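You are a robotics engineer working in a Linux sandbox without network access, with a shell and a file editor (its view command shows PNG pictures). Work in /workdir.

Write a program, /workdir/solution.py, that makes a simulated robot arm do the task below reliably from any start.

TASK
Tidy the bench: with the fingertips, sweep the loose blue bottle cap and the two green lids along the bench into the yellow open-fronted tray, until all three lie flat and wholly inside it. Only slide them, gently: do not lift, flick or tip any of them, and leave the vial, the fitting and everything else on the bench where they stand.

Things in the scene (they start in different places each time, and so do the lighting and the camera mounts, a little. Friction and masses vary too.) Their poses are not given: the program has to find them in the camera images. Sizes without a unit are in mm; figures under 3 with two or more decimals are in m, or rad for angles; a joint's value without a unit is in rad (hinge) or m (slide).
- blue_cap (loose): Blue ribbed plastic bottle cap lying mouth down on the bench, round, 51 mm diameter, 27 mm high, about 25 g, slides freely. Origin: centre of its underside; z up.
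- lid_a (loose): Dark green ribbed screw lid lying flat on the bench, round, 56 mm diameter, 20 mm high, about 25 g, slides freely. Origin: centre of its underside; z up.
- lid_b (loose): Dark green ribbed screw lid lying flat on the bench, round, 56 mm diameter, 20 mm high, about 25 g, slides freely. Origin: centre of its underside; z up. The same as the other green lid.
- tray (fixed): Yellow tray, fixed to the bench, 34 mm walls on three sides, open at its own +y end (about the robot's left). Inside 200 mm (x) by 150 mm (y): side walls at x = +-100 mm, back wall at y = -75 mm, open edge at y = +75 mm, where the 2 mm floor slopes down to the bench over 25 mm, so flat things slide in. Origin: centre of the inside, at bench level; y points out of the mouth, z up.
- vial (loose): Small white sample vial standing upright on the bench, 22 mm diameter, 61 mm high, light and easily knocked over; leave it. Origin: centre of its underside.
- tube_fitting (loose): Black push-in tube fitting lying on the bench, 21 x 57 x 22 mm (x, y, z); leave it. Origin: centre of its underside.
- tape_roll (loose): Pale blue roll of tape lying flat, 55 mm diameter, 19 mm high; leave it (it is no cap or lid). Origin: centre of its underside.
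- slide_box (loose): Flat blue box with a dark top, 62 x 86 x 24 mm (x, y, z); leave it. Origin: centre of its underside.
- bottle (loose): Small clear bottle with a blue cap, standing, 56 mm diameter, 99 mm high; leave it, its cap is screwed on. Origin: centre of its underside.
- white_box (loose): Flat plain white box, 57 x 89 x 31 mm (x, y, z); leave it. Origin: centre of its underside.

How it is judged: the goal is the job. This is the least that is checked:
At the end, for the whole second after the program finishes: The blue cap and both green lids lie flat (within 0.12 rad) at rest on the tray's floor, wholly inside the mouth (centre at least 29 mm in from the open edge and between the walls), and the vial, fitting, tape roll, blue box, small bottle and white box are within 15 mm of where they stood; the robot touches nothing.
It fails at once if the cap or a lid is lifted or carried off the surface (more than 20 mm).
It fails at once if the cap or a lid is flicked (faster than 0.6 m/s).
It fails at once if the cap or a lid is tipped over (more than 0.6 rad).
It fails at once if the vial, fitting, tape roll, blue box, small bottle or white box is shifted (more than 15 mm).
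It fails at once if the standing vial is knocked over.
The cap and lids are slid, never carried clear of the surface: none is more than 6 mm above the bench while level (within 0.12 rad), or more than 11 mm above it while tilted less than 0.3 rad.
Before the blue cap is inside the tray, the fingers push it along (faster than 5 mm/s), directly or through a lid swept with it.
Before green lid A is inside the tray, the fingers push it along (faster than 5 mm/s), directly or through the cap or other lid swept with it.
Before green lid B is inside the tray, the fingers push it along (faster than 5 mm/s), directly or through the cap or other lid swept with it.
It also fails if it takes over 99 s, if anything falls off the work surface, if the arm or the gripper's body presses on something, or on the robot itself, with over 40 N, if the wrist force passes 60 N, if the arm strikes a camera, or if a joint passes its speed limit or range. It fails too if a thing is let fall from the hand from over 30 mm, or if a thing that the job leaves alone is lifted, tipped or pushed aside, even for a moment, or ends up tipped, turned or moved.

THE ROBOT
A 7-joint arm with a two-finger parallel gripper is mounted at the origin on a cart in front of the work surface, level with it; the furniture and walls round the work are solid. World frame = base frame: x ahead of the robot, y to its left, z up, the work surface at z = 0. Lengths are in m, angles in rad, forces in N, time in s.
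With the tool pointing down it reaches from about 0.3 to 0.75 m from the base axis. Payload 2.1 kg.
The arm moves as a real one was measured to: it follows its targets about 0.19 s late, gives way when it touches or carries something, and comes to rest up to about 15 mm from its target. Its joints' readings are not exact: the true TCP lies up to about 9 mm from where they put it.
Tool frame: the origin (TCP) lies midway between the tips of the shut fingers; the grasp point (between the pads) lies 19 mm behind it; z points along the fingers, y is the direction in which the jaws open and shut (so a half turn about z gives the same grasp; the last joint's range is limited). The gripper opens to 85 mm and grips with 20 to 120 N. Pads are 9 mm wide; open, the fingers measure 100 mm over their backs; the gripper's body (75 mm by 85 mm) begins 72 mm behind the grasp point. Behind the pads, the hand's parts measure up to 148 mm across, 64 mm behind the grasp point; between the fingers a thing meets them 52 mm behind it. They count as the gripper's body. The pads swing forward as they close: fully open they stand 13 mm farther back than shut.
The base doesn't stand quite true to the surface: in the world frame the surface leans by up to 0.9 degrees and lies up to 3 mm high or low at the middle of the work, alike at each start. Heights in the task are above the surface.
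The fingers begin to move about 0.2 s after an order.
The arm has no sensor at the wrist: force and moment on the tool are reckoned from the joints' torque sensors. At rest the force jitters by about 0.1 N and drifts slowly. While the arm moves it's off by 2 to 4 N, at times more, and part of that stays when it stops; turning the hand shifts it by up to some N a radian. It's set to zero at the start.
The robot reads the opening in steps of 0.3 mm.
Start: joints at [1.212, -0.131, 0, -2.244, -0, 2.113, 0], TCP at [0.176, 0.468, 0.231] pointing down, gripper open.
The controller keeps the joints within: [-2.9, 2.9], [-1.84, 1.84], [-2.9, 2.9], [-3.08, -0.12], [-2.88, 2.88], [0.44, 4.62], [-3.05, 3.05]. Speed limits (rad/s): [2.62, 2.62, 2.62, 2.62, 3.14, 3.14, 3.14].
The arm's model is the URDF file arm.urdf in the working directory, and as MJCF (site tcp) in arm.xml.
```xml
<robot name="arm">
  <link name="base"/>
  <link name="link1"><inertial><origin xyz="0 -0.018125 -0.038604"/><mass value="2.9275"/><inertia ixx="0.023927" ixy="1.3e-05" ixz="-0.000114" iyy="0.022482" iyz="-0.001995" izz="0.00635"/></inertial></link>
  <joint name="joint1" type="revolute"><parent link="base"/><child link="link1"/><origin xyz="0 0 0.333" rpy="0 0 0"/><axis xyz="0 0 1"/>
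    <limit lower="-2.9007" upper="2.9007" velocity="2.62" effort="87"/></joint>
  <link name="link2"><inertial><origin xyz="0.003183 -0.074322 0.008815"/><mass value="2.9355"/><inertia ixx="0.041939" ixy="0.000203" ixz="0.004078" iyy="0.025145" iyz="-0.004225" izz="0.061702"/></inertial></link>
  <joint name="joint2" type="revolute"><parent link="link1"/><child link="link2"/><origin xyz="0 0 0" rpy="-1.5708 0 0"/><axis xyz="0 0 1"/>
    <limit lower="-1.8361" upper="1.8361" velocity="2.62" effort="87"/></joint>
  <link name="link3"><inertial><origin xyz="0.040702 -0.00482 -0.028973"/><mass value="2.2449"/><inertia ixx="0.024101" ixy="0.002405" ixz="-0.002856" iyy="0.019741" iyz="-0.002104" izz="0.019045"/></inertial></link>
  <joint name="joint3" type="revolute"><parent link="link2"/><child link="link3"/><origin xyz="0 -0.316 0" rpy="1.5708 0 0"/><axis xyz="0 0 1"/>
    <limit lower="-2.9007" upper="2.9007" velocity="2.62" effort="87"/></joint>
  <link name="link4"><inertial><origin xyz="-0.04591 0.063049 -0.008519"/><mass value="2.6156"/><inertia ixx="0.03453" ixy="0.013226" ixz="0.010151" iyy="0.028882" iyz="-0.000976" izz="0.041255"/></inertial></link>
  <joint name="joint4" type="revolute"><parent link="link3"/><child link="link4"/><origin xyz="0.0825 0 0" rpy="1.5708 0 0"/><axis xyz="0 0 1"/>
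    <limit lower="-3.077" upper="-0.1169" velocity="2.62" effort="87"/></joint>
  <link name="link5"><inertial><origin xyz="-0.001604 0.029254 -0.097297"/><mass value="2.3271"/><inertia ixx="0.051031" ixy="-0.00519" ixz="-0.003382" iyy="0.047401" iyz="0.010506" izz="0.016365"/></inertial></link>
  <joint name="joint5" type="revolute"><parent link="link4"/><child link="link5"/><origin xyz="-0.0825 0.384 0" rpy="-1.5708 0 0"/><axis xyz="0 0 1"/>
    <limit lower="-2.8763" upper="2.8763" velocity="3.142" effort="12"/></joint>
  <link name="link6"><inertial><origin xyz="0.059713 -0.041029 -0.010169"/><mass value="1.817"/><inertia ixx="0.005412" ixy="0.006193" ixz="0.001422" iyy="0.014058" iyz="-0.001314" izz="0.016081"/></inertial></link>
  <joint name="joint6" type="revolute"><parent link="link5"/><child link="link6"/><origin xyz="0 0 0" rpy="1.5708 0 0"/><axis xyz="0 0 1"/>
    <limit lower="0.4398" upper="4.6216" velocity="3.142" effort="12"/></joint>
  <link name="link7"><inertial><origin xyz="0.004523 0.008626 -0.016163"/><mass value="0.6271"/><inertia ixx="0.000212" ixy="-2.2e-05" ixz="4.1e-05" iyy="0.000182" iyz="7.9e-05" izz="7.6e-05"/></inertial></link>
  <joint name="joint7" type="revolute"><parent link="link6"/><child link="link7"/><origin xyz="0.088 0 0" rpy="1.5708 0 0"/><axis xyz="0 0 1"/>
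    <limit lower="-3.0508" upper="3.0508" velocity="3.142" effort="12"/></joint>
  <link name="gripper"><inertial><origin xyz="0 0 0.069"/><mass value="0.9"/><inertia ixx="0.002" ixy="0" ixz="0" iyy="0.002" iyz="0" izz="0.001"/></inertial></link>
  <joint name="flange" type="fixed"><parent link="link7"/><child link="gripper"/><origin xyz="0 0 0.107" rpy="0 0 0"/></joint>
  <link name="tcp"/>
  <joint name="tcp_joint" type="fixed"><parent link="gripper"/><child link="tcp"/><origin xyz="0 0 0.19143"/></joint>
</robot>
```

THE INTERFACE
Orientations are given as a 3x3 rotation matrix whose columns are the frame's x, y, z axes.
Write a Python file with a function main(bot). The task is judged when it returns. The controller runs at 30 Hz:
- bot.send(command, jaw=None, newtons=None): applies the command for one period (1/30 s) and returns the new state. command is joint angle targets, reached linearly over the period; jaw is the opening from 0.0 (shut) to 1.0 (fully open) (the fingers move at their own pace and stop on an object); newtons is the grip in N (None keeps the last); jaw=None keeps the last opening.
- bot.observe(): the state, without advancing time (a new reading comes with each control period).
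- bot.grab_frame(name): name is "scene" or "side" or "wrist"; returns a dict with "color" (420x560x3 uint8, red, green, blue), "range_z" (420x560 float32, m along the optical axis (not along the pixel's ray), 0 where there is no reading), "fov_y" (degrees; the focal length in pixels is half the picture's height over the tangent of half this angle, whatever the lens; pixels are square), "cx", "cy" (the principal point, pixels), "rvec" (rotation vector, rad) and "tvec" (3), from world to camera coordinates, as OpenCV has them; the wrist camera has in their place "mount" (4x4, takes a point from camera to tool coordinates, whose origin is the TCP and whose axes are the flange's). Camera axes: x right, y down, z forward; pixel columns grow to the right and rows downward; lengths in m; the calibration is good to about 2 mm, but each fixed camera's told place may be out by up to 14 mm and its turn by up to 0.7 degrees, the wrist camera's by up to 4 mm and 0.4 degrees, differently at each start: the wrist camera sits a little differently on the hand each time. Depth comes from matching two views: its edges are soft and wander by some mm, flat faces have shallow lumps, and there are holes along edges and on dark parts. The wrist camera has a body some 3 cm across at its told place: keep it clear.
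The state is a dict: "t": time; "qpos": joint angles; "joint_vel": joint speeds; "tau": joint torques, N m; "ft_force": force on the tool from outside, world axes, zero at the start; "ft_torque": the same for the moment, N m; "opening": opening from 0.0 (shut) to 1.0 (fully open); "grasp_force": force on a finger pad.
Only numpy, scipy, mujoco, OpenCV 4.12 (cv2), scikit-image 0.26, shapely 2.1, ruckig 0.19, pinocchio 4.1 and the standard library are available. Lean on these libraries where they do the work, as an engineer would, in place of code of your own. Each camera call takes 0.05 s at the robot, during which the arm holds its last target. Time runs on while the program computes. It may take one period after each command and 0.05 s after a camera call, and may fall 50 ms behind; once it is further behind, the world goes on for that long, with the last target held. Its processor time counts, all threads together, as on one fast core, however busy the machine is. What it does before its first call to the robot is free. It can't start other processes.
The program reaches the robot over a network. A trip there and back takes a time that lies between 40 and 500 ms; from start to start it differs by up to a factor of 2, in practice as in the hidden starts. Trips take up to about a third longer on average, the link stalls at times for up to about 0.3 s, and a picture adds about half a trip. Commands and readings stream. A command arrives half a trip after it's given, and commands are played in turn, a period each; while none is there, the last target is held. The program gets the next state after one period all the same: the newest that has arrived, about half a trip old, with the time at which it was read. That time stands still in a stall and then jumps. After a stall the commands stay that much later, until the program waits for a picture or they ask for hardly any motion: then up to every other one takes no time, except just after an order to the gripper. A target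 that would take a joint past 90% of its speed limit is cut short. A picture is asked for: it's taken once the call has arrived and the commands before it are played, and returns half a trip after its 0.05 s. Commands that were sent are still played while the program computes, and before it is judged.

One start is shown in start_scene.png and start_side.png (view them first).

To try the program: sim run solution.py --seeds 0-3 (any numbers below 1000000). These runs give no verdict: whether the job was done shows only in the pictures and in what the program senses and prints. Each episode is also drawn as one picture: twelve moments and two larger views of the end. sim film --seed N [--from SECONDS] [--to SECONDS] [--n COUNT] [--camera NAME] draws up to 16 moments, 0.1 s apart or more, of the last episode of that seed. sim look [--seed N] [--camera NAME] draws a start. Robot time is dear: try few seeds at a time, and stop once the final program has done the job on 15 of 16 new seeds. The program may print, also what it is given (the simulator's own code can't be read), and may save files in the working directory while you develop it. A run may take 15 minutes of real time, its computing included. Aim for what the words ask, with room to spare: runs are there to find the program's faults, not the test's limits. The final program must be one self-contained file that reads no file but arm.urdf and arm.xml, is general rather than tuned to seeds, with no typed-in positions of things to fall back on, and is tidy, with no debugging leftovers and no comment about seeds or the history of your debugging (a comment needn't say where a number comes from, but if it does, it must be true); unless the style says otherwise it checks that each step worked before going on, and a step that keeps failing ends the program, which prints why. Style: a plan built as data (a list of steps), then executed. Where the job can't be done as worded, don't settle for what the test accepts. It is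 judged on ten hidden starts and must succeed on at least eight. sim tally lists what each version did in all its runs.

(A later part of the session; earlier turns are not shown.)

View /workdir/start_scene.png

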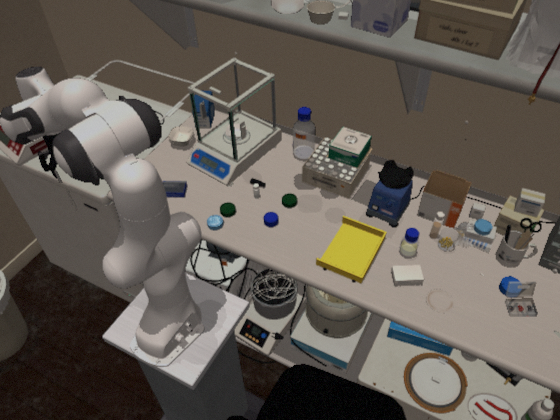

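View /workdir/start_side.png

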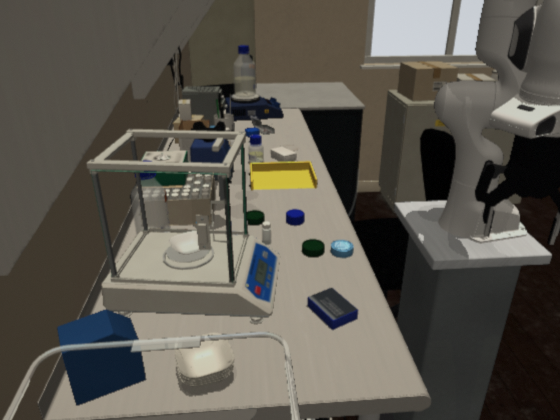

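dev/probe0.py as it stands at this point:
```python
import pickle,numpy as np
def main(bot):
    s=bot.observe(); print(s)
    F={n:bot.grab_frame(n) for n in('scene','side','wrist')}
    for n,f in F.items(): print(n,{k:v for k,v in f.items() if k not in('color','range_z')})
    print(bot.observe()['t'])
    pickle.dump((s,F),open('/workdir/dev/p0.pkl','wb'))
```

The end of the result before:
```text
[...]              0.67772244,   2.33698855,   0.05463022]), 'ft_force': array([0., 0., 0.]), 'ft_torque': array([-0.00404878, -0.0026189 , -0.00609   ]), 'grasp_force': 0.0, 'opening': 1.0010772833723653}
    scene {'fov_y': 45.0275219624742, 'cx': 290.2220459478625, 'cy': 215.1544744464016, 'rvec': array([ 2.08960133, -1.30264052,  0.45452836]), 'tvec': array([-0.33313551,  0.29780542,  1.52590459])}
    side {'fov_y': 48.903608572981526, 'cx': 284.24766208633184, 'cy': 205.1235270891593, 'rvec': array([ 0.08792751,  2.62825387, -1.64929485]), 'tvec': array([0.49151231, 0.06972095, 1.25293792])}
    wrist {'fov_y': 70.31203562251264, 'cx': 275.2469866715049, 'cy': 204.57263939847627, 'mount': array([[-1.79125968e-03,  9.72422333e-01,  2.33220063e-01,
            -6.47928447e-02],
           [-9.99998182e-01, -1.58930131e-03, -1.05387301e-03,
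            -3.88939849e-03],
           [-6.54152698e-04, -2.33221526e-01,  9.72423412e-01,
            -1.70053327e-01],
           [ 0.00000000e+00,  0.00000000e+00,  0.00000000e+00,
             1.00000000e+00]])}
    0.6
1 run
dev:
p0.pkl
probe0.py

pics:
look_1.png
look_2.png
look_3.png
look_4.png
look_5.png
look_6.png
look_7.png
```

```bash
cd /workdir; cat > dev/v.py <<'E'
import pickle,numpy as np,cv2
def cloud(f,T=None):
    z=f['range_z'];h,w=z.shape;fo=h/2/np.tan(np.radians(f['fov_y'])/2)
    u,v=np.meshgrid(np.arange(w),np.arange(h))
    P=np.stack([(u-f['cx'])/fo*z,(v-f['cy'])/fo*z,z],-1)
    if T is None:
        R=cv2.Rodrigues(f['rvec'])[0];return (P-f['tvec'])@R
    return P@T[:3,:3].T+T[:3,3]
def top(f,P,res=.002):
    ok=(f['range_z']>0)&(P[...,2]>-.05)&(P[...,2]<.45)
    p=P[ok];c=f['color'][ok];o=np.argsort(p[:,2]);p=p[o];c=c[o]
    H,W=int(.8/res),int(1.3/res)
    im=np.zeros((H,W,3),np.uint8);hz=np.zeros((H,W,3),np.uint8)
    cm=cv2.applyColorMap(np.clip((p[:,2]+.02)/.2*255,0,255).astype(np.uint8)[:,None],cv2.COLORMAP_TURBO)[:,0]
    for a in(0,1):
      for b in(0,1):
        i=((1.0-p[:,0])/res).astype(int)+a;j=((.7-p[:,1])/res).astype(int)+b
        k=(i>=0)&(i<H)&(j>=0)&(j<W);im[i[k],j[k]]=c[k][:,::-1];hz[i[k],j[k]]=cm[k]
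    for x in np.arange(.2,1,.1): cv2.putText(im,f'{x:.1f}',(0,int((1-x)/res)),0,.4,(0,255,255))
    for y in np.arange(-.5,.7,.1): cv2.putText(im,f'|{y:.1f}',(int((.7-y)/res),H-5),0,.4,(0,255,255))
    return np.hstack([im,hz])
if __name__=='__main__':
    s,F=pickle.load(open('dev/p0.pkl','rb'))
    cv2.imwrite('m.png',np.vstack([top(F[n],cloud(F[n])) for n in('scene','side')]))
    for n in('scene','side'):print(-cv2.Rodrigues(F[n]['rvec'])[0].T@F[n]['tvec'])
E
python dev/v.py
```

View /workdir/m.png

```text
[-0.53769682 -0.70104455  1.32191937]
[0.56585731 1.06198328 0.6068738 ]
```

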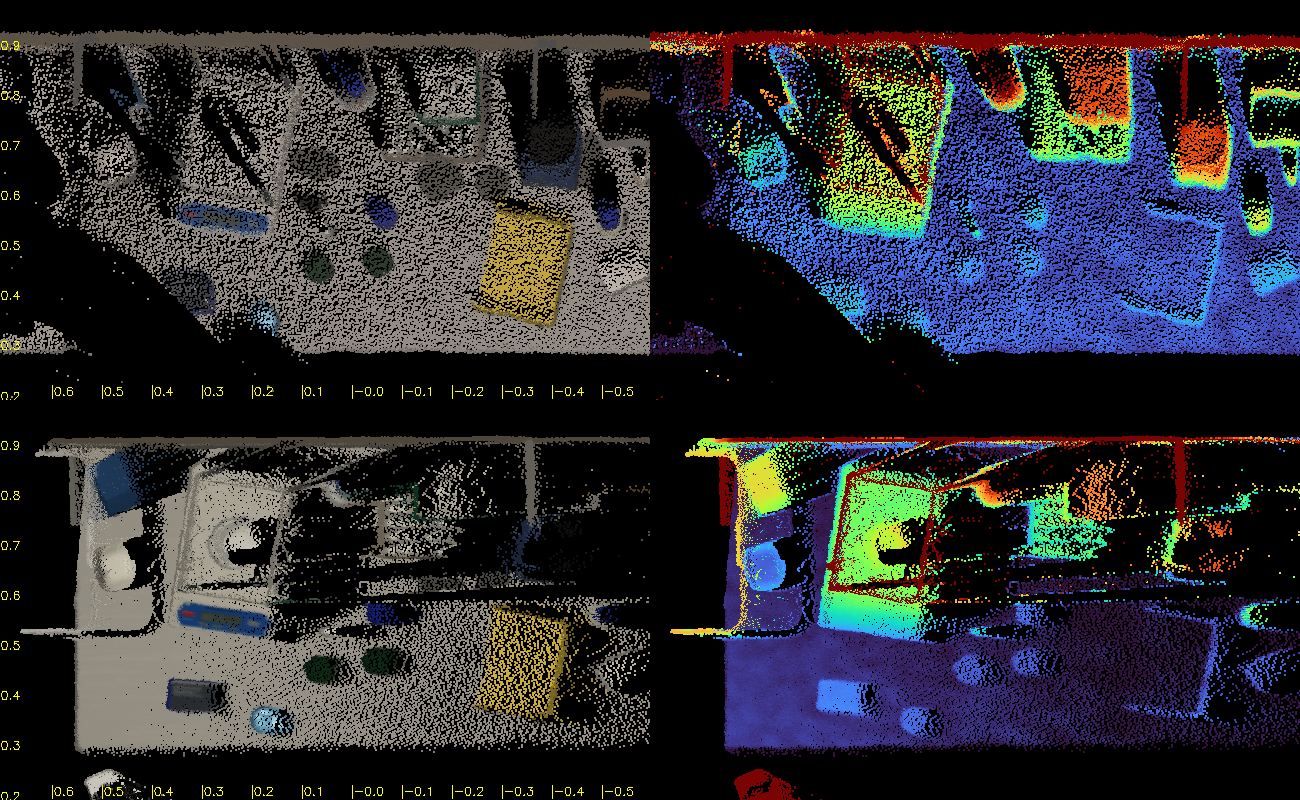

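```bash
cd /workdir; cat > dev/probe1.py <<'E'
import pickle,numpy as np,mujoco,time
from scipy.spatial.transform import Rotation as Rot
m=mujoco.MjModel.from_xml_path('arm.xml');d=mujoco.MjData(m)
def fk(q):
    d.qpos[:]=q;mujoco.mj_kinematics(m,d);T=np.eye(4);T[:3,:3]=d.site_xmat[0].reshape(3,3);T[:3,3]=d.site_xpos[0];return T
def Rz(y): c,s=np.cos(y),np.sin(y);return np.array([[c,s,0],[s,-c,0],[0,0,-1.]])
def ik(p,y,q):
    q=q.copy();J=np.zeros((6,7));k=[0,1,3,4,5,6]
    for i in range(20):
        T=fk(q);e=np.r_[p-T[:3,3],Rot.from_matrix(Rz(y)@T[:3,:3].T).as_rotvec()]
        if abs(e).max()<1e-5:break
        mujoco.mj_comPos(m,d);mujoco.mj_jacSite(m,d,J[:3],J[3:],0);q[k]+=np.linalg.solve(J[:,k],e)
    return q
def main(bot):
    s=bot.observe();S=dict(q=s['qpos'].copy());S['q'][2]=0;T=fk(S['q']);S['p']=np.r_[T[:3,3],np.arctan2(T[1,0],T[0,0])];print(S)
    L=[];F=[]
    def step(p,jaw=None):
        S['q']=ik(p[:3],p[3],S['q']);S['p']=p;s=bot.send(S['q'],jaw=jaw);L.append((p.copy(),S['q'].copy(),s));return s
    def go(p,T,jaw=None,hold=1.):
        p=np.array(p,float);a=S['p'].copy();n=int(T*30)
        for i in range(1,n+1):u=i/n;step(a+(p-a)*(3*u*u-2*u**3),jaw)
        for i in range(int(hold*30)):step(p)
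    def look(*c):
        f=bot.grab_frame('wrist');s=step(S['p']);F.append((f,s,{n:bot.grab_frame(n) for n in c}));print(s['t'],S['p'],fk(s['qpos'])[:3,3]-S['p'][:3],s['opening'])
    h=np.pi/2
    go([.36,.22,.25,h],2,jaw=.38);look()
    go([.44,.08,.22,h],1.5);look()
    go([.46,-.08,.22,h],1.5);look()
    go([.46,-.26,.22,h],1.5);look()
    go([.38,-.14,.06,h],2);look('side')
    f0=L[-1][2]['ft_force'][2];p=S['p'].copy()
    while p[2]>-.03:
        p=p-[0,0,.012/30,0];s=step(p)
        if s['ft_force'][2]-f0>7:break
    print('touch',p,fk(s['qpos'])[:3,3]);go(p,.1,hold=.5);look('side')
    go([.38,-.14,.06,h],1);go([.46,.08,.1,h],2);look()
    go([.46,-.3,.1,h],5.5);look()
    go([.45,.08,.1,h+.3],2);go([.52,-.3,.1,h-.2],5.5);look()
    pickle.dump((L,F),open(f'/workdir/dev/p1_{int(time.time())}.pkl','wb'))
E
sim run dev/probe1.py --seeds 1; ls dev pics
```

```text
seed 1: ran (44.93 s)
  peaks (forces smoothed over 0.04 s; joint_speed as a share of its limit): {'wrist_N': 8.21, 'joint_speed': 0.25}
  printed:
    {'q': array([ 1.21200060e+00, -1.31753906e-01,  0.00000000e+00, -2.24335942e+00,
            1.28291176e-06,  2.11258707e+00, -1.72126661e-06]), 'p': array([0.17565267, 0.46838435, 0.23178798, 1.21200262])}
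    3.2167 [0.36       0.22       0.25       1.57079633] [ 0.00523424  0.00428988 -0.00387932] 0.38100702576112405
    5.9917 [0.44       0.08       0.22       1.57079633] [-7.49196273e-03  9.63865590e-05 -1.57707684e-03] 0.38100702576112405
    8.775 [ 0.46       -0.08        0.22        1.57079633] [-0.00716111  0.00295554 -0.0016989 ] 0.38100702576112405
    11.55 [ 0.46       -0.26        0.22        1.57079633] [-0.00301654  0.00368732 -0.00262452] 0.38100702576112405
    14.8333 [ 0.38       -0.14        0.06        1.57079633] [-0.0013232  -0.00198707 -0.00078398] 0.38100702576112405
    touch [ 0.38       -0.14       -0.0056      1.57079633] [ 0.37696241 -0.1412875   0.00111428]
    21.4167 [ 0.38       -0.14       -0.0056      1.57079633] [-0.00293217 -0.00128365  0.00670122] 0.38100702576112405
    26.9417 [0.46       0.08       0.1        1.57079633] [-0.00186159 -0.0023947  -0.00081962] 0.38100702576112405
    33.7167 [ 0.46       -0.3         0.1         1.57079633] [-0.00061674  0.00556939 -0.00079577] 0.38100702576112405
    43.5083 [ 0.52       -0.3         0.1         1.37079633] [-0.00100817  0.00524428 -0.00065552] 0.38100702576112405
seed 1 drawn, picture: /workdir/pics/film_2_1.png
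1 run
dev:
p0.pkl
p1_1799215343.pkl
probe0.py
probe1.py
v.py

pics:
film_2_1.png
look_1.png
look_2.png
look_3.png
look_4.png
look_5.png
look_6.png
look_7.png
```

```bash
cd /workdir; cat > dev/a1.py <<'E'
import sys,glob;sys.path.insert(0,'dev')
from v import *;from probe1 import fk
L,F=pickle.load(open(glob.glob('dev/p1_*')[0],'rb'))
ims=[];
for f,s,o in F:
    P=cloud(f,fk(s['qpos'])@f['mount'])
    hz=cv2.applyColorMap(np.clip((P[...,2]+.01)/.08*255,0,255).astype(np.uint8),cv2.COLORMAP_TURBO);hz[f['range_z']==0]=0
    ims.append(np.vstack([f['color'][...,::-1],hz]))
cv2.imwrite('m.png',np.hstack(ims[:4]));cv2.imwrite('m2.png',np.hstack(ims[4:8]))
for i in range(0,len(L),8):
    p,q,s=L[i];print(i,round(s['t'],2),np.round(p*1e3),np.round((fk(s['qpos'])[:3,3]-p[:3])*1e3,1),np.round((s['qpos']-q)*1e3,1),np.round(s['ft_force'],1))
E
python dev/a1.py | tail -95; python -c "import matplotlib"
```

View /workdir/m.png

View /workdir/m2.png

View /workdir/pics/film_2_1.png

```text
472 17.17 [ 380. -140.   35. 1571.] [-1.8 -1.8  6.7] [ -6.8 -17.1   1.1  10.3   0.  -41.7 -19. ] [0.2 1.8 0.8]
480 17.43 [ 380. -140.   32. 1571.] [-1.8 -1.8  6.7] [ -6.8 -17.3   1.1  10.2   0.  -41.7 -19. ] [0.5 1.8 0.5]
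488 17.7 [ 380. -140.   28. 1571.] [-1.8 -1.8  6.7] [ -6.8 -17.5   1.1  10.    0.  -41.7 -19. ] [0.6 2.1 0.1]
496 17.97 [ 380. -140.   25. 1571.] [-1.8 -1.8  6.7] [ -6.8 -17.8   1.1   9.8   0.  -41.7 -19. ] [0.7 2.5 0.6]
504 18.23 [ 380. -140.   22. 1571.] [-1.8 -1.8  6.7] [ -6.8 -18.1   1.1   9.4   0.  -41.6 -19. ] [0.7 1.6 0.9]
512 18.5 [ 380. -140.   19. 1571.] [-1.8 -1.8  6.7] [ -6.8 -18.4   1.1   8.9   0.  -41.5 -19. ] [0.4 1.5 1. ]
520 18.77 [ 380. -140.   16. 1571.] [-1.9 -1.7  6.6] [ -6.8 -18.9   1.1   8.4   0.  -41.3 -19. ] [1.1 1.3 0.6]
528 19.03 [ 380. -140.   12. 1571.] [-2.  -1.7  6.6] [ -6.8 -19.3   1.1   7.7   0.  -41.  -19. ] [1.1 0.4 0.7]
536 19.3 [ 380. -140.    9. 1571.] [-2.1 -1.6  6.6] [ -6.8 -19.9   1.1   7.    0.  -40.8 -19. ] [1.5 0.4 0.5]
544 19.57 [ 380. -140.    6. 1571.] [-2.3 -1.6  6.6] [ -6.8 -20.4   1.1   6.1   0.  -40.4 -19. ] [1.7 0.1 0.4]
552 19.83 [ 380. -140.    3. 1571.] [-2.5 -1.5  6.6] [ -6.8 -21.1   1.1   5.2   0.  -40.  -19. ] [ 1.1 -0.   0.2]
560 20.09 [ 380. -140.   -0. 1571.] [-2.7 -1.4  6.7] [ -6.8 -22.1   1.1   4.1   0.  -39.9 -19. ] [ 1.   0.  -0.2]
568 20.37 [ 380. -140.   -4. 1571.] [-2.9 -1.3  6.6] [ -6.8 -22.5   1.1   2.9   0.  -39.1 -19. ] [ 1.   0.5 -0.5]
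576 20.63 [ 380. -140.   -6. 1571.] [-2.9 -1.3  6.7] [ -6.7 -23.3   1.1   2.1   0.  -38.3 -19. ] [-1.7  1.3  7. ]
584 20.9 [ 380. -140.   -6. 1571.] [-2.9 -1.3  6.7] [ -6.7 -23.3   1.1   2.1   0.  -38.3 -19. ] [-1.8  1.   7.5]
592 21.42 [ 380. -140.   -6. 1571.] [-2.9 -1.3  6.7] [ -6.7 -23.3   1.1   2.1   0.  -38.3 -19. ] [-1.8  1.1  7.5]
600 21.92 [ 380. -140.    6. 1571.] [-2.9 -1.3 -4.8] [ -6.7  15.5   1.1   6.1   0.   -3.5 -19. ] [-1.8  1.1  7.5]
608 22.19 [ 380. -140.   30. 1571.] [ -2.6  -1.4 -29. ] [ -6.7  94.8   1.1  10.1   0.   72.7 -19. ] [ 1.   0.2 -0.4]
616 22.46 [ 380. -140.   53. 1571.] [  0.2  -2.5 -39. ] [ -6.7 127.1   1.1   8.5   0.  113.3 -19. ] [ 1.2  0.6 -0.9]
624 22.73 [ 380. -140.   60. 1571.] [  1.7  -3.1 -19.7] [ -6.7  66.9   1.1   7.1   0.   58.2 -19. ] [ 1.7  2.2 -0.1]
632 22.99 [ 380. -140.   60. 1571.] [ 2.8 -3.5 -5. ] [ -6.7  22.6   1.1   7.1   0.   19.5 -18.9] [1.6 2.3 0.7]
640 23.26 [ 380. -140.   60. 1571.] [ 2.6 -3.4 -4.4] [ -6.7  20.6   1.1   7.1   0.   17.  -18.9] [1.5 2.6 0.5]
648 23.52 [ 380. -140.   60. 1571.] [ 2.5 -3.4 -4.5] [ -6.7  20.6   1.1   7.1   0.   16.9 -18.9] [1.4 2.6 0.6]
656 23.79 [ 381. -137.   61. 1571.] [ 1.5 -6.2 -5. ] [-14.   22.1   1.1   6.9   0.   18.5 -26.3] [1.4 2.6 0.6]
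664 24.06 [ 388. -117.   64. 1571.] [ -5.5 -25.3  -8.6] [-64.3  31.1   1.1   3.9   0.   30.2 -75.7] [1.1 1.8 0.1]
672 24.32 [ 401.  -83.   70. 1571.] [-13.  -43.2 -14.3] [-111.4   37.1    1.1   -9.6    0.    47.7 -122.8] [0.8 1.1 0.4]
680 24.59 [ 416.  -41.   78. 1571.] [-17.8 -51.7 -17. ] [-131.6   22.6    1.3  -36.4    0.    60.5 -144.5] [ 1.8  1.1 -0.4]
688 24.86 [ 432.    3.   86. 1571.] [-18.8 -53.7 -16.4] [-130.9   -0.2    1.9  -60.6    0.    64.6 -144.2] [ 1.4 -0.1  0.4]
696 25.12 [ 446.   41.   93. 1571.] [-18.  -48.6 -12.8] [-111.6  -25.4    2.3  -78.5    0.    61.6 -124.9] [2.1 1.8 0.3]
704 25.39 [ 456.   69.   98. 1571.] [-15.5 -36.5  -5.9] [-78.8 -46.5   2.5 -81.7   0.   50.4 -91.9] [ 0.7  1.3 -0.3]
712 25.66 [ 460.   80.  100. 1571.] [ -8.9 -17.2  -1.4] [-36.3 -36.8   2.5 -55.4   0.   35.3 -49. ] [ 1.6  1.5 -0.3]
720 25.93 [ 460.   80.  100. 1571.] [-2.8 -3.1 -0. ] [ -8.  -17.3   2.5 -26.1   0.   23.7 -20. ] [ 1.6  2.5 -0.1]
728 26.19 [ 460.   80.  100. 1571.] [-1.8 -2.4 -0.8] [ -6.9 -11.8   2.5 -21.3   0.   22.7 -18.2] [ 1.5  1.5 -0.4]
736 26.46 [ 460.   80.  100. 1571.] [-1.9 -2.4 -0.8] [ -6.9 -11.6   2.5 -21.2   0.   22.6 -18.1] [ 1.7  1.4 -0.3]
744 26.98 [ 460.   80.  100. 1571.] [-1.9 -2.4 -0.8] [ -6.8 -11.6   2.5 -21.2   0.   22.6 -18. ] [ 1.7  1.5 -0.4]
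752 27.24 [ 460.   77.  100. 1571.] [-1.9  0.9 -0.8] [  0.  -10.2   2.5 -19.4   0.   22.2 -11.2] [ 1.7  1.5 -0.3]
760 27.51 [ 460.   69.  100. 1571.] [-1.9  8.8 -0.8] [ 17.   -6.9   2.4 -15.3   0.   21.2   5.7] [ 1.7  1.6 -0.4]
768 27.77 [ 460.   56.  100. 1571.] [-1.4 16.7 -0.9] [34.6 -2.6  1.6 -9.9  0.  19.5 31.9] [1.7 2.3 0.4]
776 28.04 [ 460.   40.  100. 1571.] [-0.  21.8 -1. ] [45.3  1.8  1.5 -4.4  0.  17.5 58.2] [ 2.   2.5 -0. ]
784 28.31 [ 460.   21.  100. 1571.] [ 1.5 25.5 -1.1] [53.4  5.2  1.3 -0.1  0.  15.7 68.6] [ 2.3  2.1 -0.4]
792 28.57 [ 4.600e+02 -1.000e+00  1.000e+02  1.571e+03] [ 2.8 28.5 -1.1] [60.4  6.5  1.1  1.5  0.  14.5 75.8] [ 1.4  1.4 -0.2]
800 28.84 [ 460.  -25.  100. 1571.] [ 3.4 30.8 -1.2] [66.1  4.8  0.8 -0.7  0.  14.5 81.4] [ 1.4  2.2 -0.9]
808 29.11 [ 460.  -50.  100. 1571.] [ 3.1 32.6 -1.2] [70.  -0.8  0.6 -7.6  0.  15.8 85.3] [ 2.7  3.2 -1. ]
816 29.38 [ 460.  -77.  100. 1571.] [ 1.4 33.9 -1.2] [ 72.3 -10.5   0.4 -19.7   0.   18.3  87.5] [1.  2.2 0.3]
824 29.64 [ 460. -105.  100. 1571.] [-1.6 35.1 -1.1] [ 72.8 -24.4   0.3 -37.    0.   21.9  87.9] [1.7 1.6 0.5]
832 29.91 [ 460. -132.  100. 1571.] [-2.6 35.7 -0.1] [ 71.8 -36.4   0.2 -50.2   0.   26.7  86.7] [ 1.5  1.7 -0.7]
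840 30.17 [ 460. -160.  100. 1571.] [-2.6 36.5  0.1] [ 70.8 -42.5   0.2 -58.3   0.   29.5  85.7] [0.8 2.2 0. ]
848 30.44 [ 460. -186.  100. 1571.] [-2.7 34.9  0.2] [ 64.9 -45.5   0.2 -62.9   0.   31.   79.8] [ 2.6  3.4 -0.3]
856 30.71 [ 460. -211.  100. 1571.] [-2.7 33.9  0.3] [ 60.5 -48.2   0.2 -67.2   0.   32.4  75.4] [ 1.3  3.  -0.2]
864 30.98 [ 460. -233.  100. 1571.] [-2.6 32.5  0.3] [ 55.4 -49.5   0.2 -69.7   0.   33.3  70.1] [2.  1.8 0.1]
872 31.23 [ 460. -254.  100. 1571.] [-2.6 30.4  0.4] [ 49.7 -49.4   0.2 -70.4   0.   33.9  64.3] [1.  1.8 0.1]
880 31.51 [ 460. -271.  100. 1571.] [-2.4 26.4  0.3] [ 41.3 -45.7   0.2 -66.4   0.   33.1  55.9] [ 1.   0.9 -0. ]
888 31.77 [ 460. -285.  100. 1571.] [-2.2 22.9  0.2] [ 34.6 -41.6   0.2 -61.6   0.   31.9  49. ] [ 0.5  1.9 -0.7]
896 32.04 [ 460. -294.  100. 1571.] [-1.9 17.7 -0. ] [ 25.9 -34.3   0.2 -52.2   0.   29.3  40.1] [1.2 2.3 0.1]
904 32.31 [ 460. -299.  100. 1571.] [-1.5 12.4 -0.2] [ 17.5 -26.    0.2 -41.2   0.   26.1  31.6] [0.6 1.7 0.3]
912 32.58 [ 460. -300.  100. 1571.] [-1.1  7.  -0.5] [  9.5 -17.1   0.2 -29.2   0.   22.5  23.5] [0.2 2.  0.3]
920 32.84 [ 460. -300.  100. 1571.] [-0.7  5.6 -0.8] [  7.7 -13.5   0.2 -24.7   0.   21.2  21.4] [-0.   1.9  0.6]
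928 33.11 [ 460. -300.  100. 1571.] [-0.6  5.6 -0.8] [  7.7 -13.3   0.2 -24.5   0.   21.1  21.4] [0.  1.9 0.7]
936 33.38 [ 460. -300.  100. 1571.] [-0.6  5.6 -0.8] [  7.7 -13.3   0.2 -24.4   0.   21.1  21.4] [-0.1  1.8  0.7]
944 33.88 [ 460. -293.  100. 1577.] [-0.4 -1.9 -0.8] [-3.6 -2.7  0.2 -9.1  0.  16.4 16. ] [-0.1  1.9  0.6]
952 34.15 [ 459. -254.  100. 1607.] [  0.7 -39.3  -0.9] [-63.2  49.    0.7  64.    0.   -6.3 -14.9] [-0.2  1.4  0.5]
960 34.42 [ 457. -193.  100. 1655.] [  7.2 -75.1  -5.8] [-125.7  115.5    1.5  142.6    0.   -32.9  -72.1] [0.3 0.8 0.2]
968 34.68 [ 455. -119.  100. 1713.] [  9.9 -87.6  -8.1] [-166.4  130.4    4.   154.1    0.   -49.7 -109.6] [ 1.   0.9 -0.2]
976 34.95 [ 453.  -45.  100. 1772.] [ 10.4 -87.5  -6.4] [-185.6   99.4    6.   113.6    0.   -41.9 -126.7] [1.9 0.8 0.4]
984 35.22 [ 452.   21.  100. 1824.] [  7.9 -76.   -5.3] [-172.5   55.8    6.9   59.4    0.   -30.  -120.7] [1.9 1.9 0.5]
992 35.48 [ 450.   66.  100. 1859.] [  5.  -55.1  -4.2] [-128.7   24.5    7.2   23.2    0.   -22.6  -92.6] [1.3 2.9 0.8]
1000 35.75 [ 450.   80.  100. 1871.] [  1.5 -19.2  -3.6] [-49.3  17.1   7.2  15.2   0.  -19.4 -41.4] [1.4 2.5 0.5]
1008 36.02 [ 450.   80.  100. 1871.] [-1.  -0.5 -3.5] [ -7.9  17.2   7.2  15.2   0.  -18.2 -15.1] [1.5 2.7 0.9]
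1016 36.28 [ 450.   80.  100. 1871.] [-1.  -0.5 -3.5] [ -7.5  17.2   7.   15.2   0.  -18.1 -14.9] [1.4 2.2 0.8]
1024 36.55 [ 450.   80.  100. 1871.] [-1.  -0.5 -3.5] [ -7.5  17.2   7.   15.2   0.  -18.1 -14.9] [1.4 2.2 0.8]
1032 36.82 [ 450.   80.  100. 1870.] [-1.1 -0.1 -3.5] [ -6.7  17.1   7.   15.2   0.  -18.1 -14.6] [1.5 2.2 0.8]
1040 37.08 [ 451.   75.  100. 1864.] [-1.9  4.4 -3.5] [  3.2  17.    7.   15.    0.  -18.1 -10.5] [1.4 2.2 1. ]
1048 37.35 [ 453.   66.  100. 1852.] [-3.2 11.5 -3.5] [ 23.3  16.3   2.8  14.2   0.  -17.9  -2.3] [1.7 2.7 0.4]
1056 37.62 [ 455.   53.  100. 1835.] [-4.4 17.4 -3.5] [ 38.3  14.5   0.8  11.9   0.  -17.3   9.7] [ 1.9  3.1 -0.2]
1064 37.88 [ 458.   36.  100. 1813.] [-5.7 22.5 -3.5] [ 49.4  10.6   0.7   7.1   0.  -16.   24.7] [ 1.5  3.5 -0.3]
1072 38.15 [ 462.   16.  100. 1787.] [-7.3 26.3 -3.4] [ 57.5   4.    0.7  -1.2   0.  -13.5  38.8] [2.  3.6 0. ]
1080 38.42 [ 466.   -6.  100. 1757.] [-9.7 29.4 -3.3] [ 63.4  -6.3   0.6 -14.    0.   -9.6  42.1] [ 2.9  1.2 -0.6]
1088 38.68 [ 470.  -31.  100. 1725.] [-11.6  32.   -1.9] [ 67.5 -20.7   0.5 -28.6   0.   -5.7  42.9] [2.2 3.1 0.4]
1096 38.95 [ 475.  -57.  100. 1690.] [-12.4  34.2   0.8] [ 69.9 -37.8   0.4 -43.6   0.   -0.5  42.6] [2.1 2.4 0.2]
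1104 39.22 [ 480.  -84.  100. 1655.] [-12.6  35.9   1.3] [ 70.4 -46.9   0.3 -55.3   0.    6.4  41.4] [1.4 2.6 0.4]
1112 39.48 [ 485. -112.  100. 1619.] [-12.   36.9   1.1] [ 69.2 -51.7   0.2 -64.7   0.   15.   39.2] [0.7 2.9 0.1]
1120 39.75 [ 490. -139.  100. 1582.] [-10.9  37.    0.9] [ 66.6 -55.9   0.1 -73.8   0.   25.4  36.4] [ 1.4  2.4 -0.5]
1128 40.01 [ 495. -166.  100. 1547.] [-9.8 37.4  0.7] [ 64.3 -60.    0.1 -83.4   0.   36.5  33.7] [ 1.1  2.  -0.6]
1136 40.28 [ 500. -192.  100. 1513.] [-10.2  42.2   0.1] [ 70.1 -66.9  -0.2 -96.3   0.   42.4  33.3] [ 0.1  2.6 -0.5]
1144 40.55 [ 505. -216.  100. 1481.] [-10.2  41.8   0.9] [  65.8  -71.9   -0.2 -102.9    0.    44.6   30.3] [1.4 1.8 0.2]
1152 40.81 [ 509. -239.  100. 1451.] [-10.   39.1   0.9] [  58.2  -72.    -0.2 -104.8    0.    46.2   26. ] [ 1.4  2.2 -0.4]
1160 41.08 [ 512. -258.  100. 1426.] [-9.  35.1  0.7] [  49.8  -67.6   -0.2 -100.4    0.    45.8   23.3] [1.5 1.5 0.3]
1168 41.34 [ 515. -275.  100. 1404.] [-8.1 31.4  0.7] [ 42.7 -63.2  -0.2 -95.4   0.   44.7  21.4] [0.9 2.  0.5]
1176 41.62 [ 518. -287.  100. 1387.] [-6.7 25.7  0.5] [ 33.6 -54.4  -0.2 -83.6   0.   41.3  20. ] [0.1 1.9 0.4]
1184 41.88 [ 519. -296.  100. 1376.] [-5.3 19.8  0.3] [ 25.2 -44.1  -0.2 -69.3   0.   36.8  19.5] [0.4 0.6 0.6]
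1192 42.14 [ 520. -300.  100. 1371.] [-3.6 13.3 -0. ] [ 16.6 -32.   -0.2 -51.8   0.   31.   19.4] [0.6 1.4 0.5]
1200 42.41 [ 520. -300.  100. 1371.] [-2.   7.  -0.3] [  8.8 -19.6  -0.2 -33.9   0.   25.   19.4] [0.5 1.5 0.5]
1208 42.68 [ 520. -300.  100. 1371.] [-1.1  5.3 -0.7] [  7.  -14.6  -0.2 -27.2   0.   22.8  19.4] [0.3 1.8 0.1]
1216 42.95 [ 520. -300.  100. 1371.] [-1.   5.2 -0.7] [  7.  -14.3  -0.2 -26.7   0.   22.6  19.4] [0.1 1.6 0. ]
1224 43.22 [ 520. -300.  100. 1371.] [-1.   5.2 -0.7] [  7.  -14.3  -0.2 -26.6   0.   22.5  19.4] [0.  1.7 0. ]
Traceback (most recent call last):
  File "<string>", line 1, in <module>
    import matplotlib
ModuleNotFoundError: No module named 'matplotlib'
```

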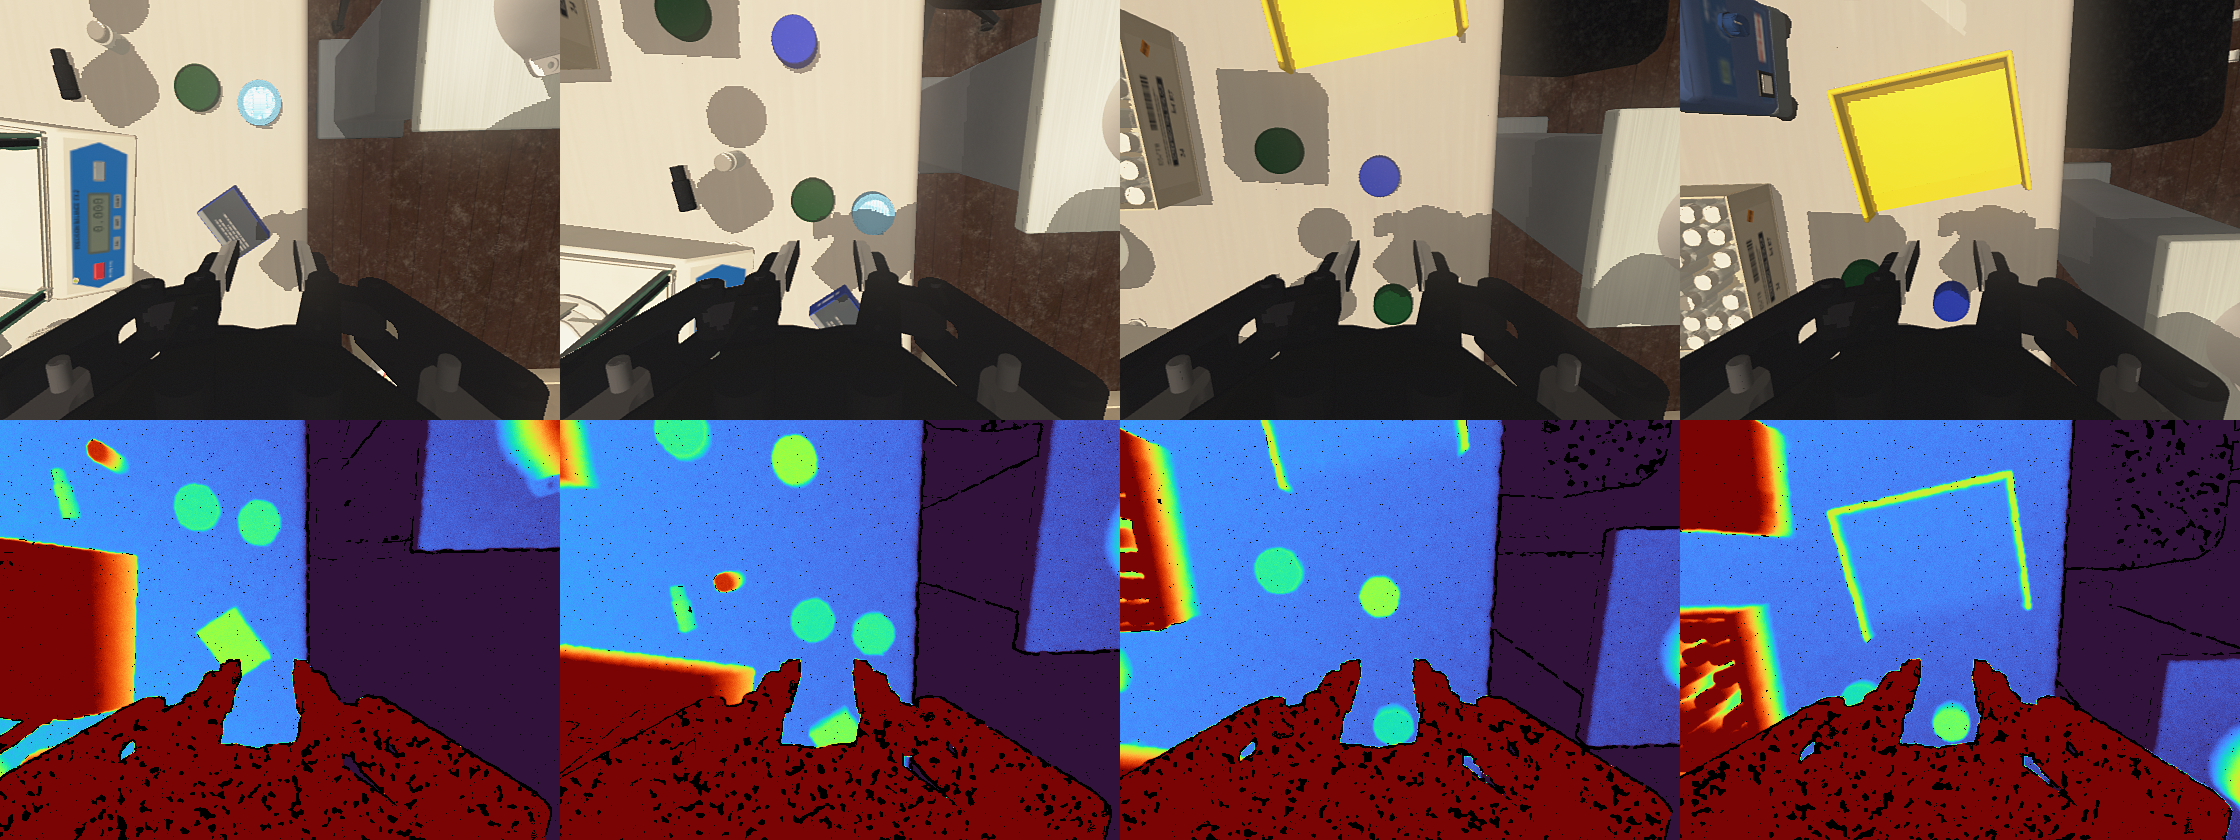

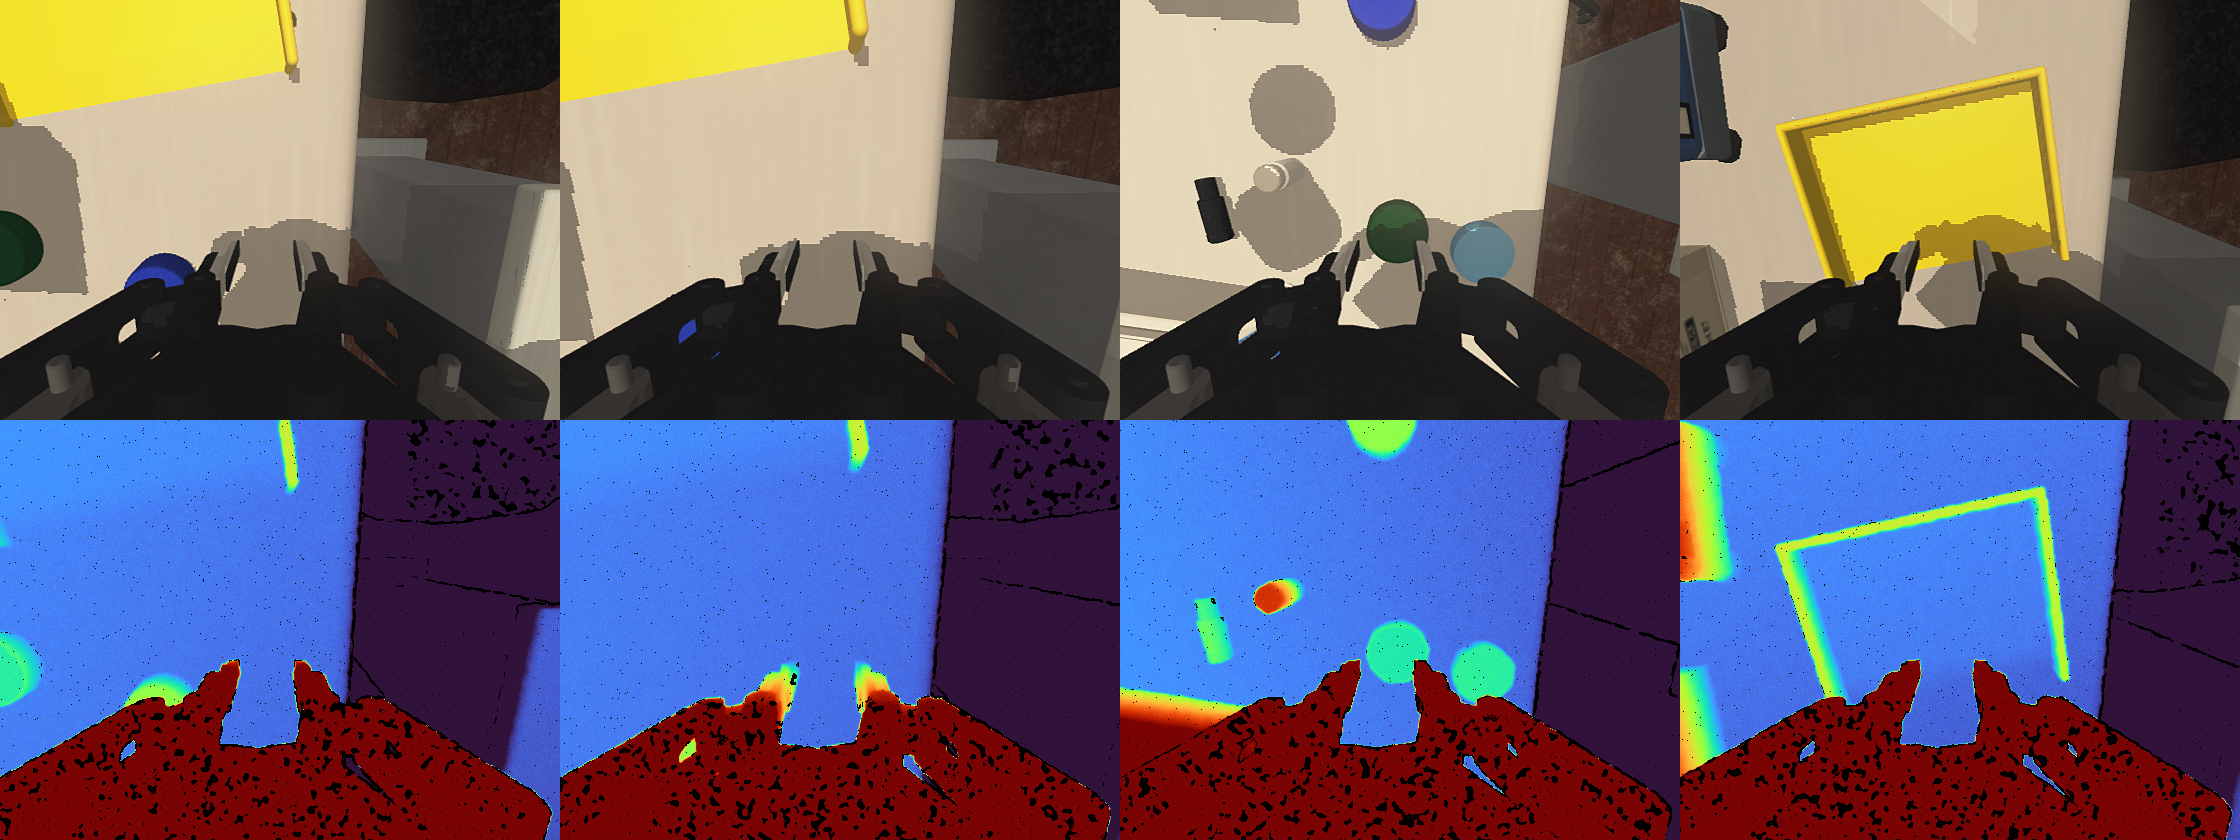

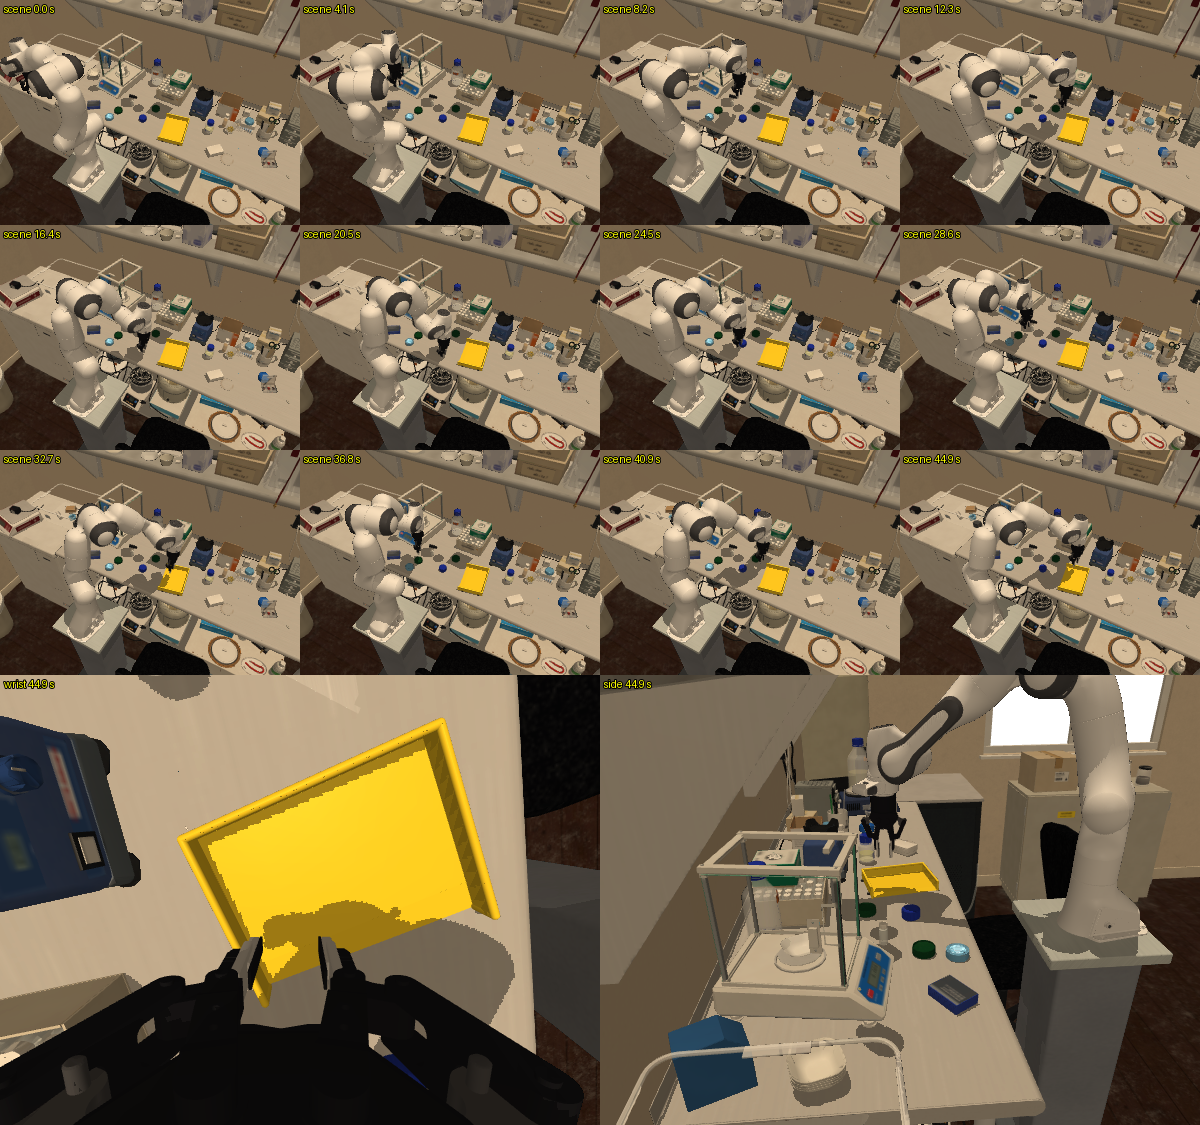

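```bash
cd /workdir; cat > dev/a2.py <<'E'
import sys,glob;sys.path.insert(0,'dev')
from v import *;from probe1 import fk
from scipy.optimize import least_squares
np.set_printoptions(suppress=True,precision=4,linewidth=150)
L,F=pickle.load(open(glob.glob('dev/p1_*')[0],'rb'))
t=np.array([l[2]['t'] for l in L]);C=np.array([l[1] for l in L]);Q=np.array([l[2]['qpos'] for l in L])
tt=np.arange(0,t[-1],.01)
def sim(j,x):
    d,tau,w,b=x;c=np.interp(tt-d,t,C[:,j])+b;q=Q[0,j];o=[]
    for ci in c:
        e=ci-q;q+=np.sign(e)*max(abs(e)-w,0)*.01/tau;o.append(q)
    return np.interp(t,tt,o)
S=Q.copy()
for j in(0,1,3,5,6):
    r=least_squares(lambda x:sim(j,x)-Q[:,j],[.2,.1,.01,0],diff_step=1e-2,bounds=([0,.011,0,-1],[1,1,1,1]));S[:,j]=sim(j,r.x);print(j,r.x,r.fun.std())
E=np.array([fk(a)[:3,3]-fk(b)[:3,3] for a,b in zip(S,Q)]);print(E.std(0),abs(E).max(0))
for f,s,o in F:
    T=fk(s['qpos']);P=cloud(f,T@f['mount']);p=P[(f['range_z']>0)&(abs(P[...,2])<.015)&(P[...,0]>.32)]
    k=np.ones(len(p),bool)
    for th in(.005,.003,.002,.002):
        A=np.c_[p[:,:2]-T[:2,3],np.ones(len(p))];c=np.linalg.lstsq(A[k],p[k,2],rcond=None)[0];r=A@c-p[:,2];k=abs(r)<th
    print(T[:3,3],c,r[k].std(),k.mean())
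# finger shape in tool frame
f=F[2][0];P=cloud(f,f['mount'])[(f['range_z']>0)&(f['range_z']<.22)]
for z in np.arange(0,-.13,-.01):
    p=P[(P[:,2]<z+.005)&(P[:,2]>z-.005)]
    if len(p): print(round(z,3),len(p),np.percentile(p[:,0],[2,50,98]),np.percentile(p[p[:,1]<0,1],[2,98]),np.percentile(p[p[:,1]>0,1],[2,98]))
cv2.imwrite('m.png',np.hstack([cv2.resize(F[5][2]['side']['color'][60:260,200:420,::-1],None,fx=4,fy=4),cv2.resize(F[5][0]['color'][180:380,160:380,::-1],None,fx=4,fy=4)]))
E
python dev/a2.py
```

View /workdir/m.png

```text
0 [0.27   0.051  0.008  0.0012] 0.002549876385060251
1 [0.27   0.1315 0.0198 0.0079] 0.005739758763096685
3 [ 0.16    0.2611  0.0156 -0.0032] 0.005644954225816443
5 [0.24   0.1191 0.0197 0.0005] 0.006936772318186617
6 [0.2717 0.0557 0.0188 0.001 ] 0.0018992551124474935
[0.0041 0.0018 0.0035] [0.0123 0.0071 0.0109]
[0.3652 0.2243 0.2461] [0.0152 0.0091 0.0028] 0.0008052355631332052 0.9423134802528175
[0.4325 0.0801 0.2184] [0.0148 0.0014 0.0018] 0.0007904889989588174 0.9496695475343162
[ 0.4528 -0.077   0.2183] [ 0.012  -0.0071  0.0012] 0.0008243441151733236 0.9299857402549337
[ 0.457  -0.2563  0.2174] [ 0.0059 -0.0123  0.0011] 0.0009290291263379908 0.8752524313944124
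[ 0.3787 -0.142   0.0592] [ 0.0134 -0.0133  0.0008] 0.0008238990068948486 0.9562394951640012
[ 0.3771 -0.1413  0.0011] [ 0.0135 -0.011   0.0005] 0.0007515781924980307 0.974787610538541
[0.4581 0.0776 0.0992] [0.0146 0.0025 0.0015] 0.0007067549389813615 0.9712911714000544
[ 0.4594 -0.2944  0.0992] [ 0.0049 -0.0089  0.0012] 0.0009674811543721519 0.8940034560094121
[ 0.519  -0.2948  0.0993] [ 0.0062 -0.0117  0.0007] 0.0009552316986010667 0.8979695302796015
0.0 62 [-0.0025  0.0041  0.0906] [-0.166  -0.0154] [0.0182 0.0401]
-0.01 150 [-0.0041 -0.0018  0.0528] [-0.0774 -0.0154] [0.0173 0.0409]
-0.02 241 [-0.0072 -0.0025  0.0561] [-0.0662 -0.0149] [0.0172 0.0818]
-0.03 489 [-0.0074 -0.0044  0.0395] [-0.0641 -0.0149] [0.0173 0.0648]
-0.04 771 [-0.0074 -0.0028  0.0127] [-0.056  -0.0147] [0.0174 0.0581]
-0.05 389 [-0.0078 -0.0049  0.031 ] [-0.0731 -0.0172] [0.0179 0.0634]
-0.06 726 [-0.0116 -0.0082  0.0253] [-0.0717 -0.0162] [0.0189 0.0719]
-0.07 4108 [-0.0113 -0.0045  0.0121] [-0.0484 -0.0169] [0.0185 0.0522]
-0.08 3599 [-0.0145 -0.0029  0.0128] [-0.0531 -0.0142] [0.0161 0.056 ]
-0.09 5671 [-0.0155 -0.0089  0.0113] [-0.0564 -0.004 ] [0.0055 0.058 ]
-0.1 8077 [-0.0156 -0.0094  0.0075] [-0.0599 -0.0011] [0.0013 0.0611]
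-0.11 14335 [-0.0178 -0.009  -0.0006] [-0.062  -0.0012] [0.0012 0.0607]
-0.12 14024 [-0.0183 -0.0101 -0.0027] [-0.0608 -0.0013] [0.0011 0.0561]
```

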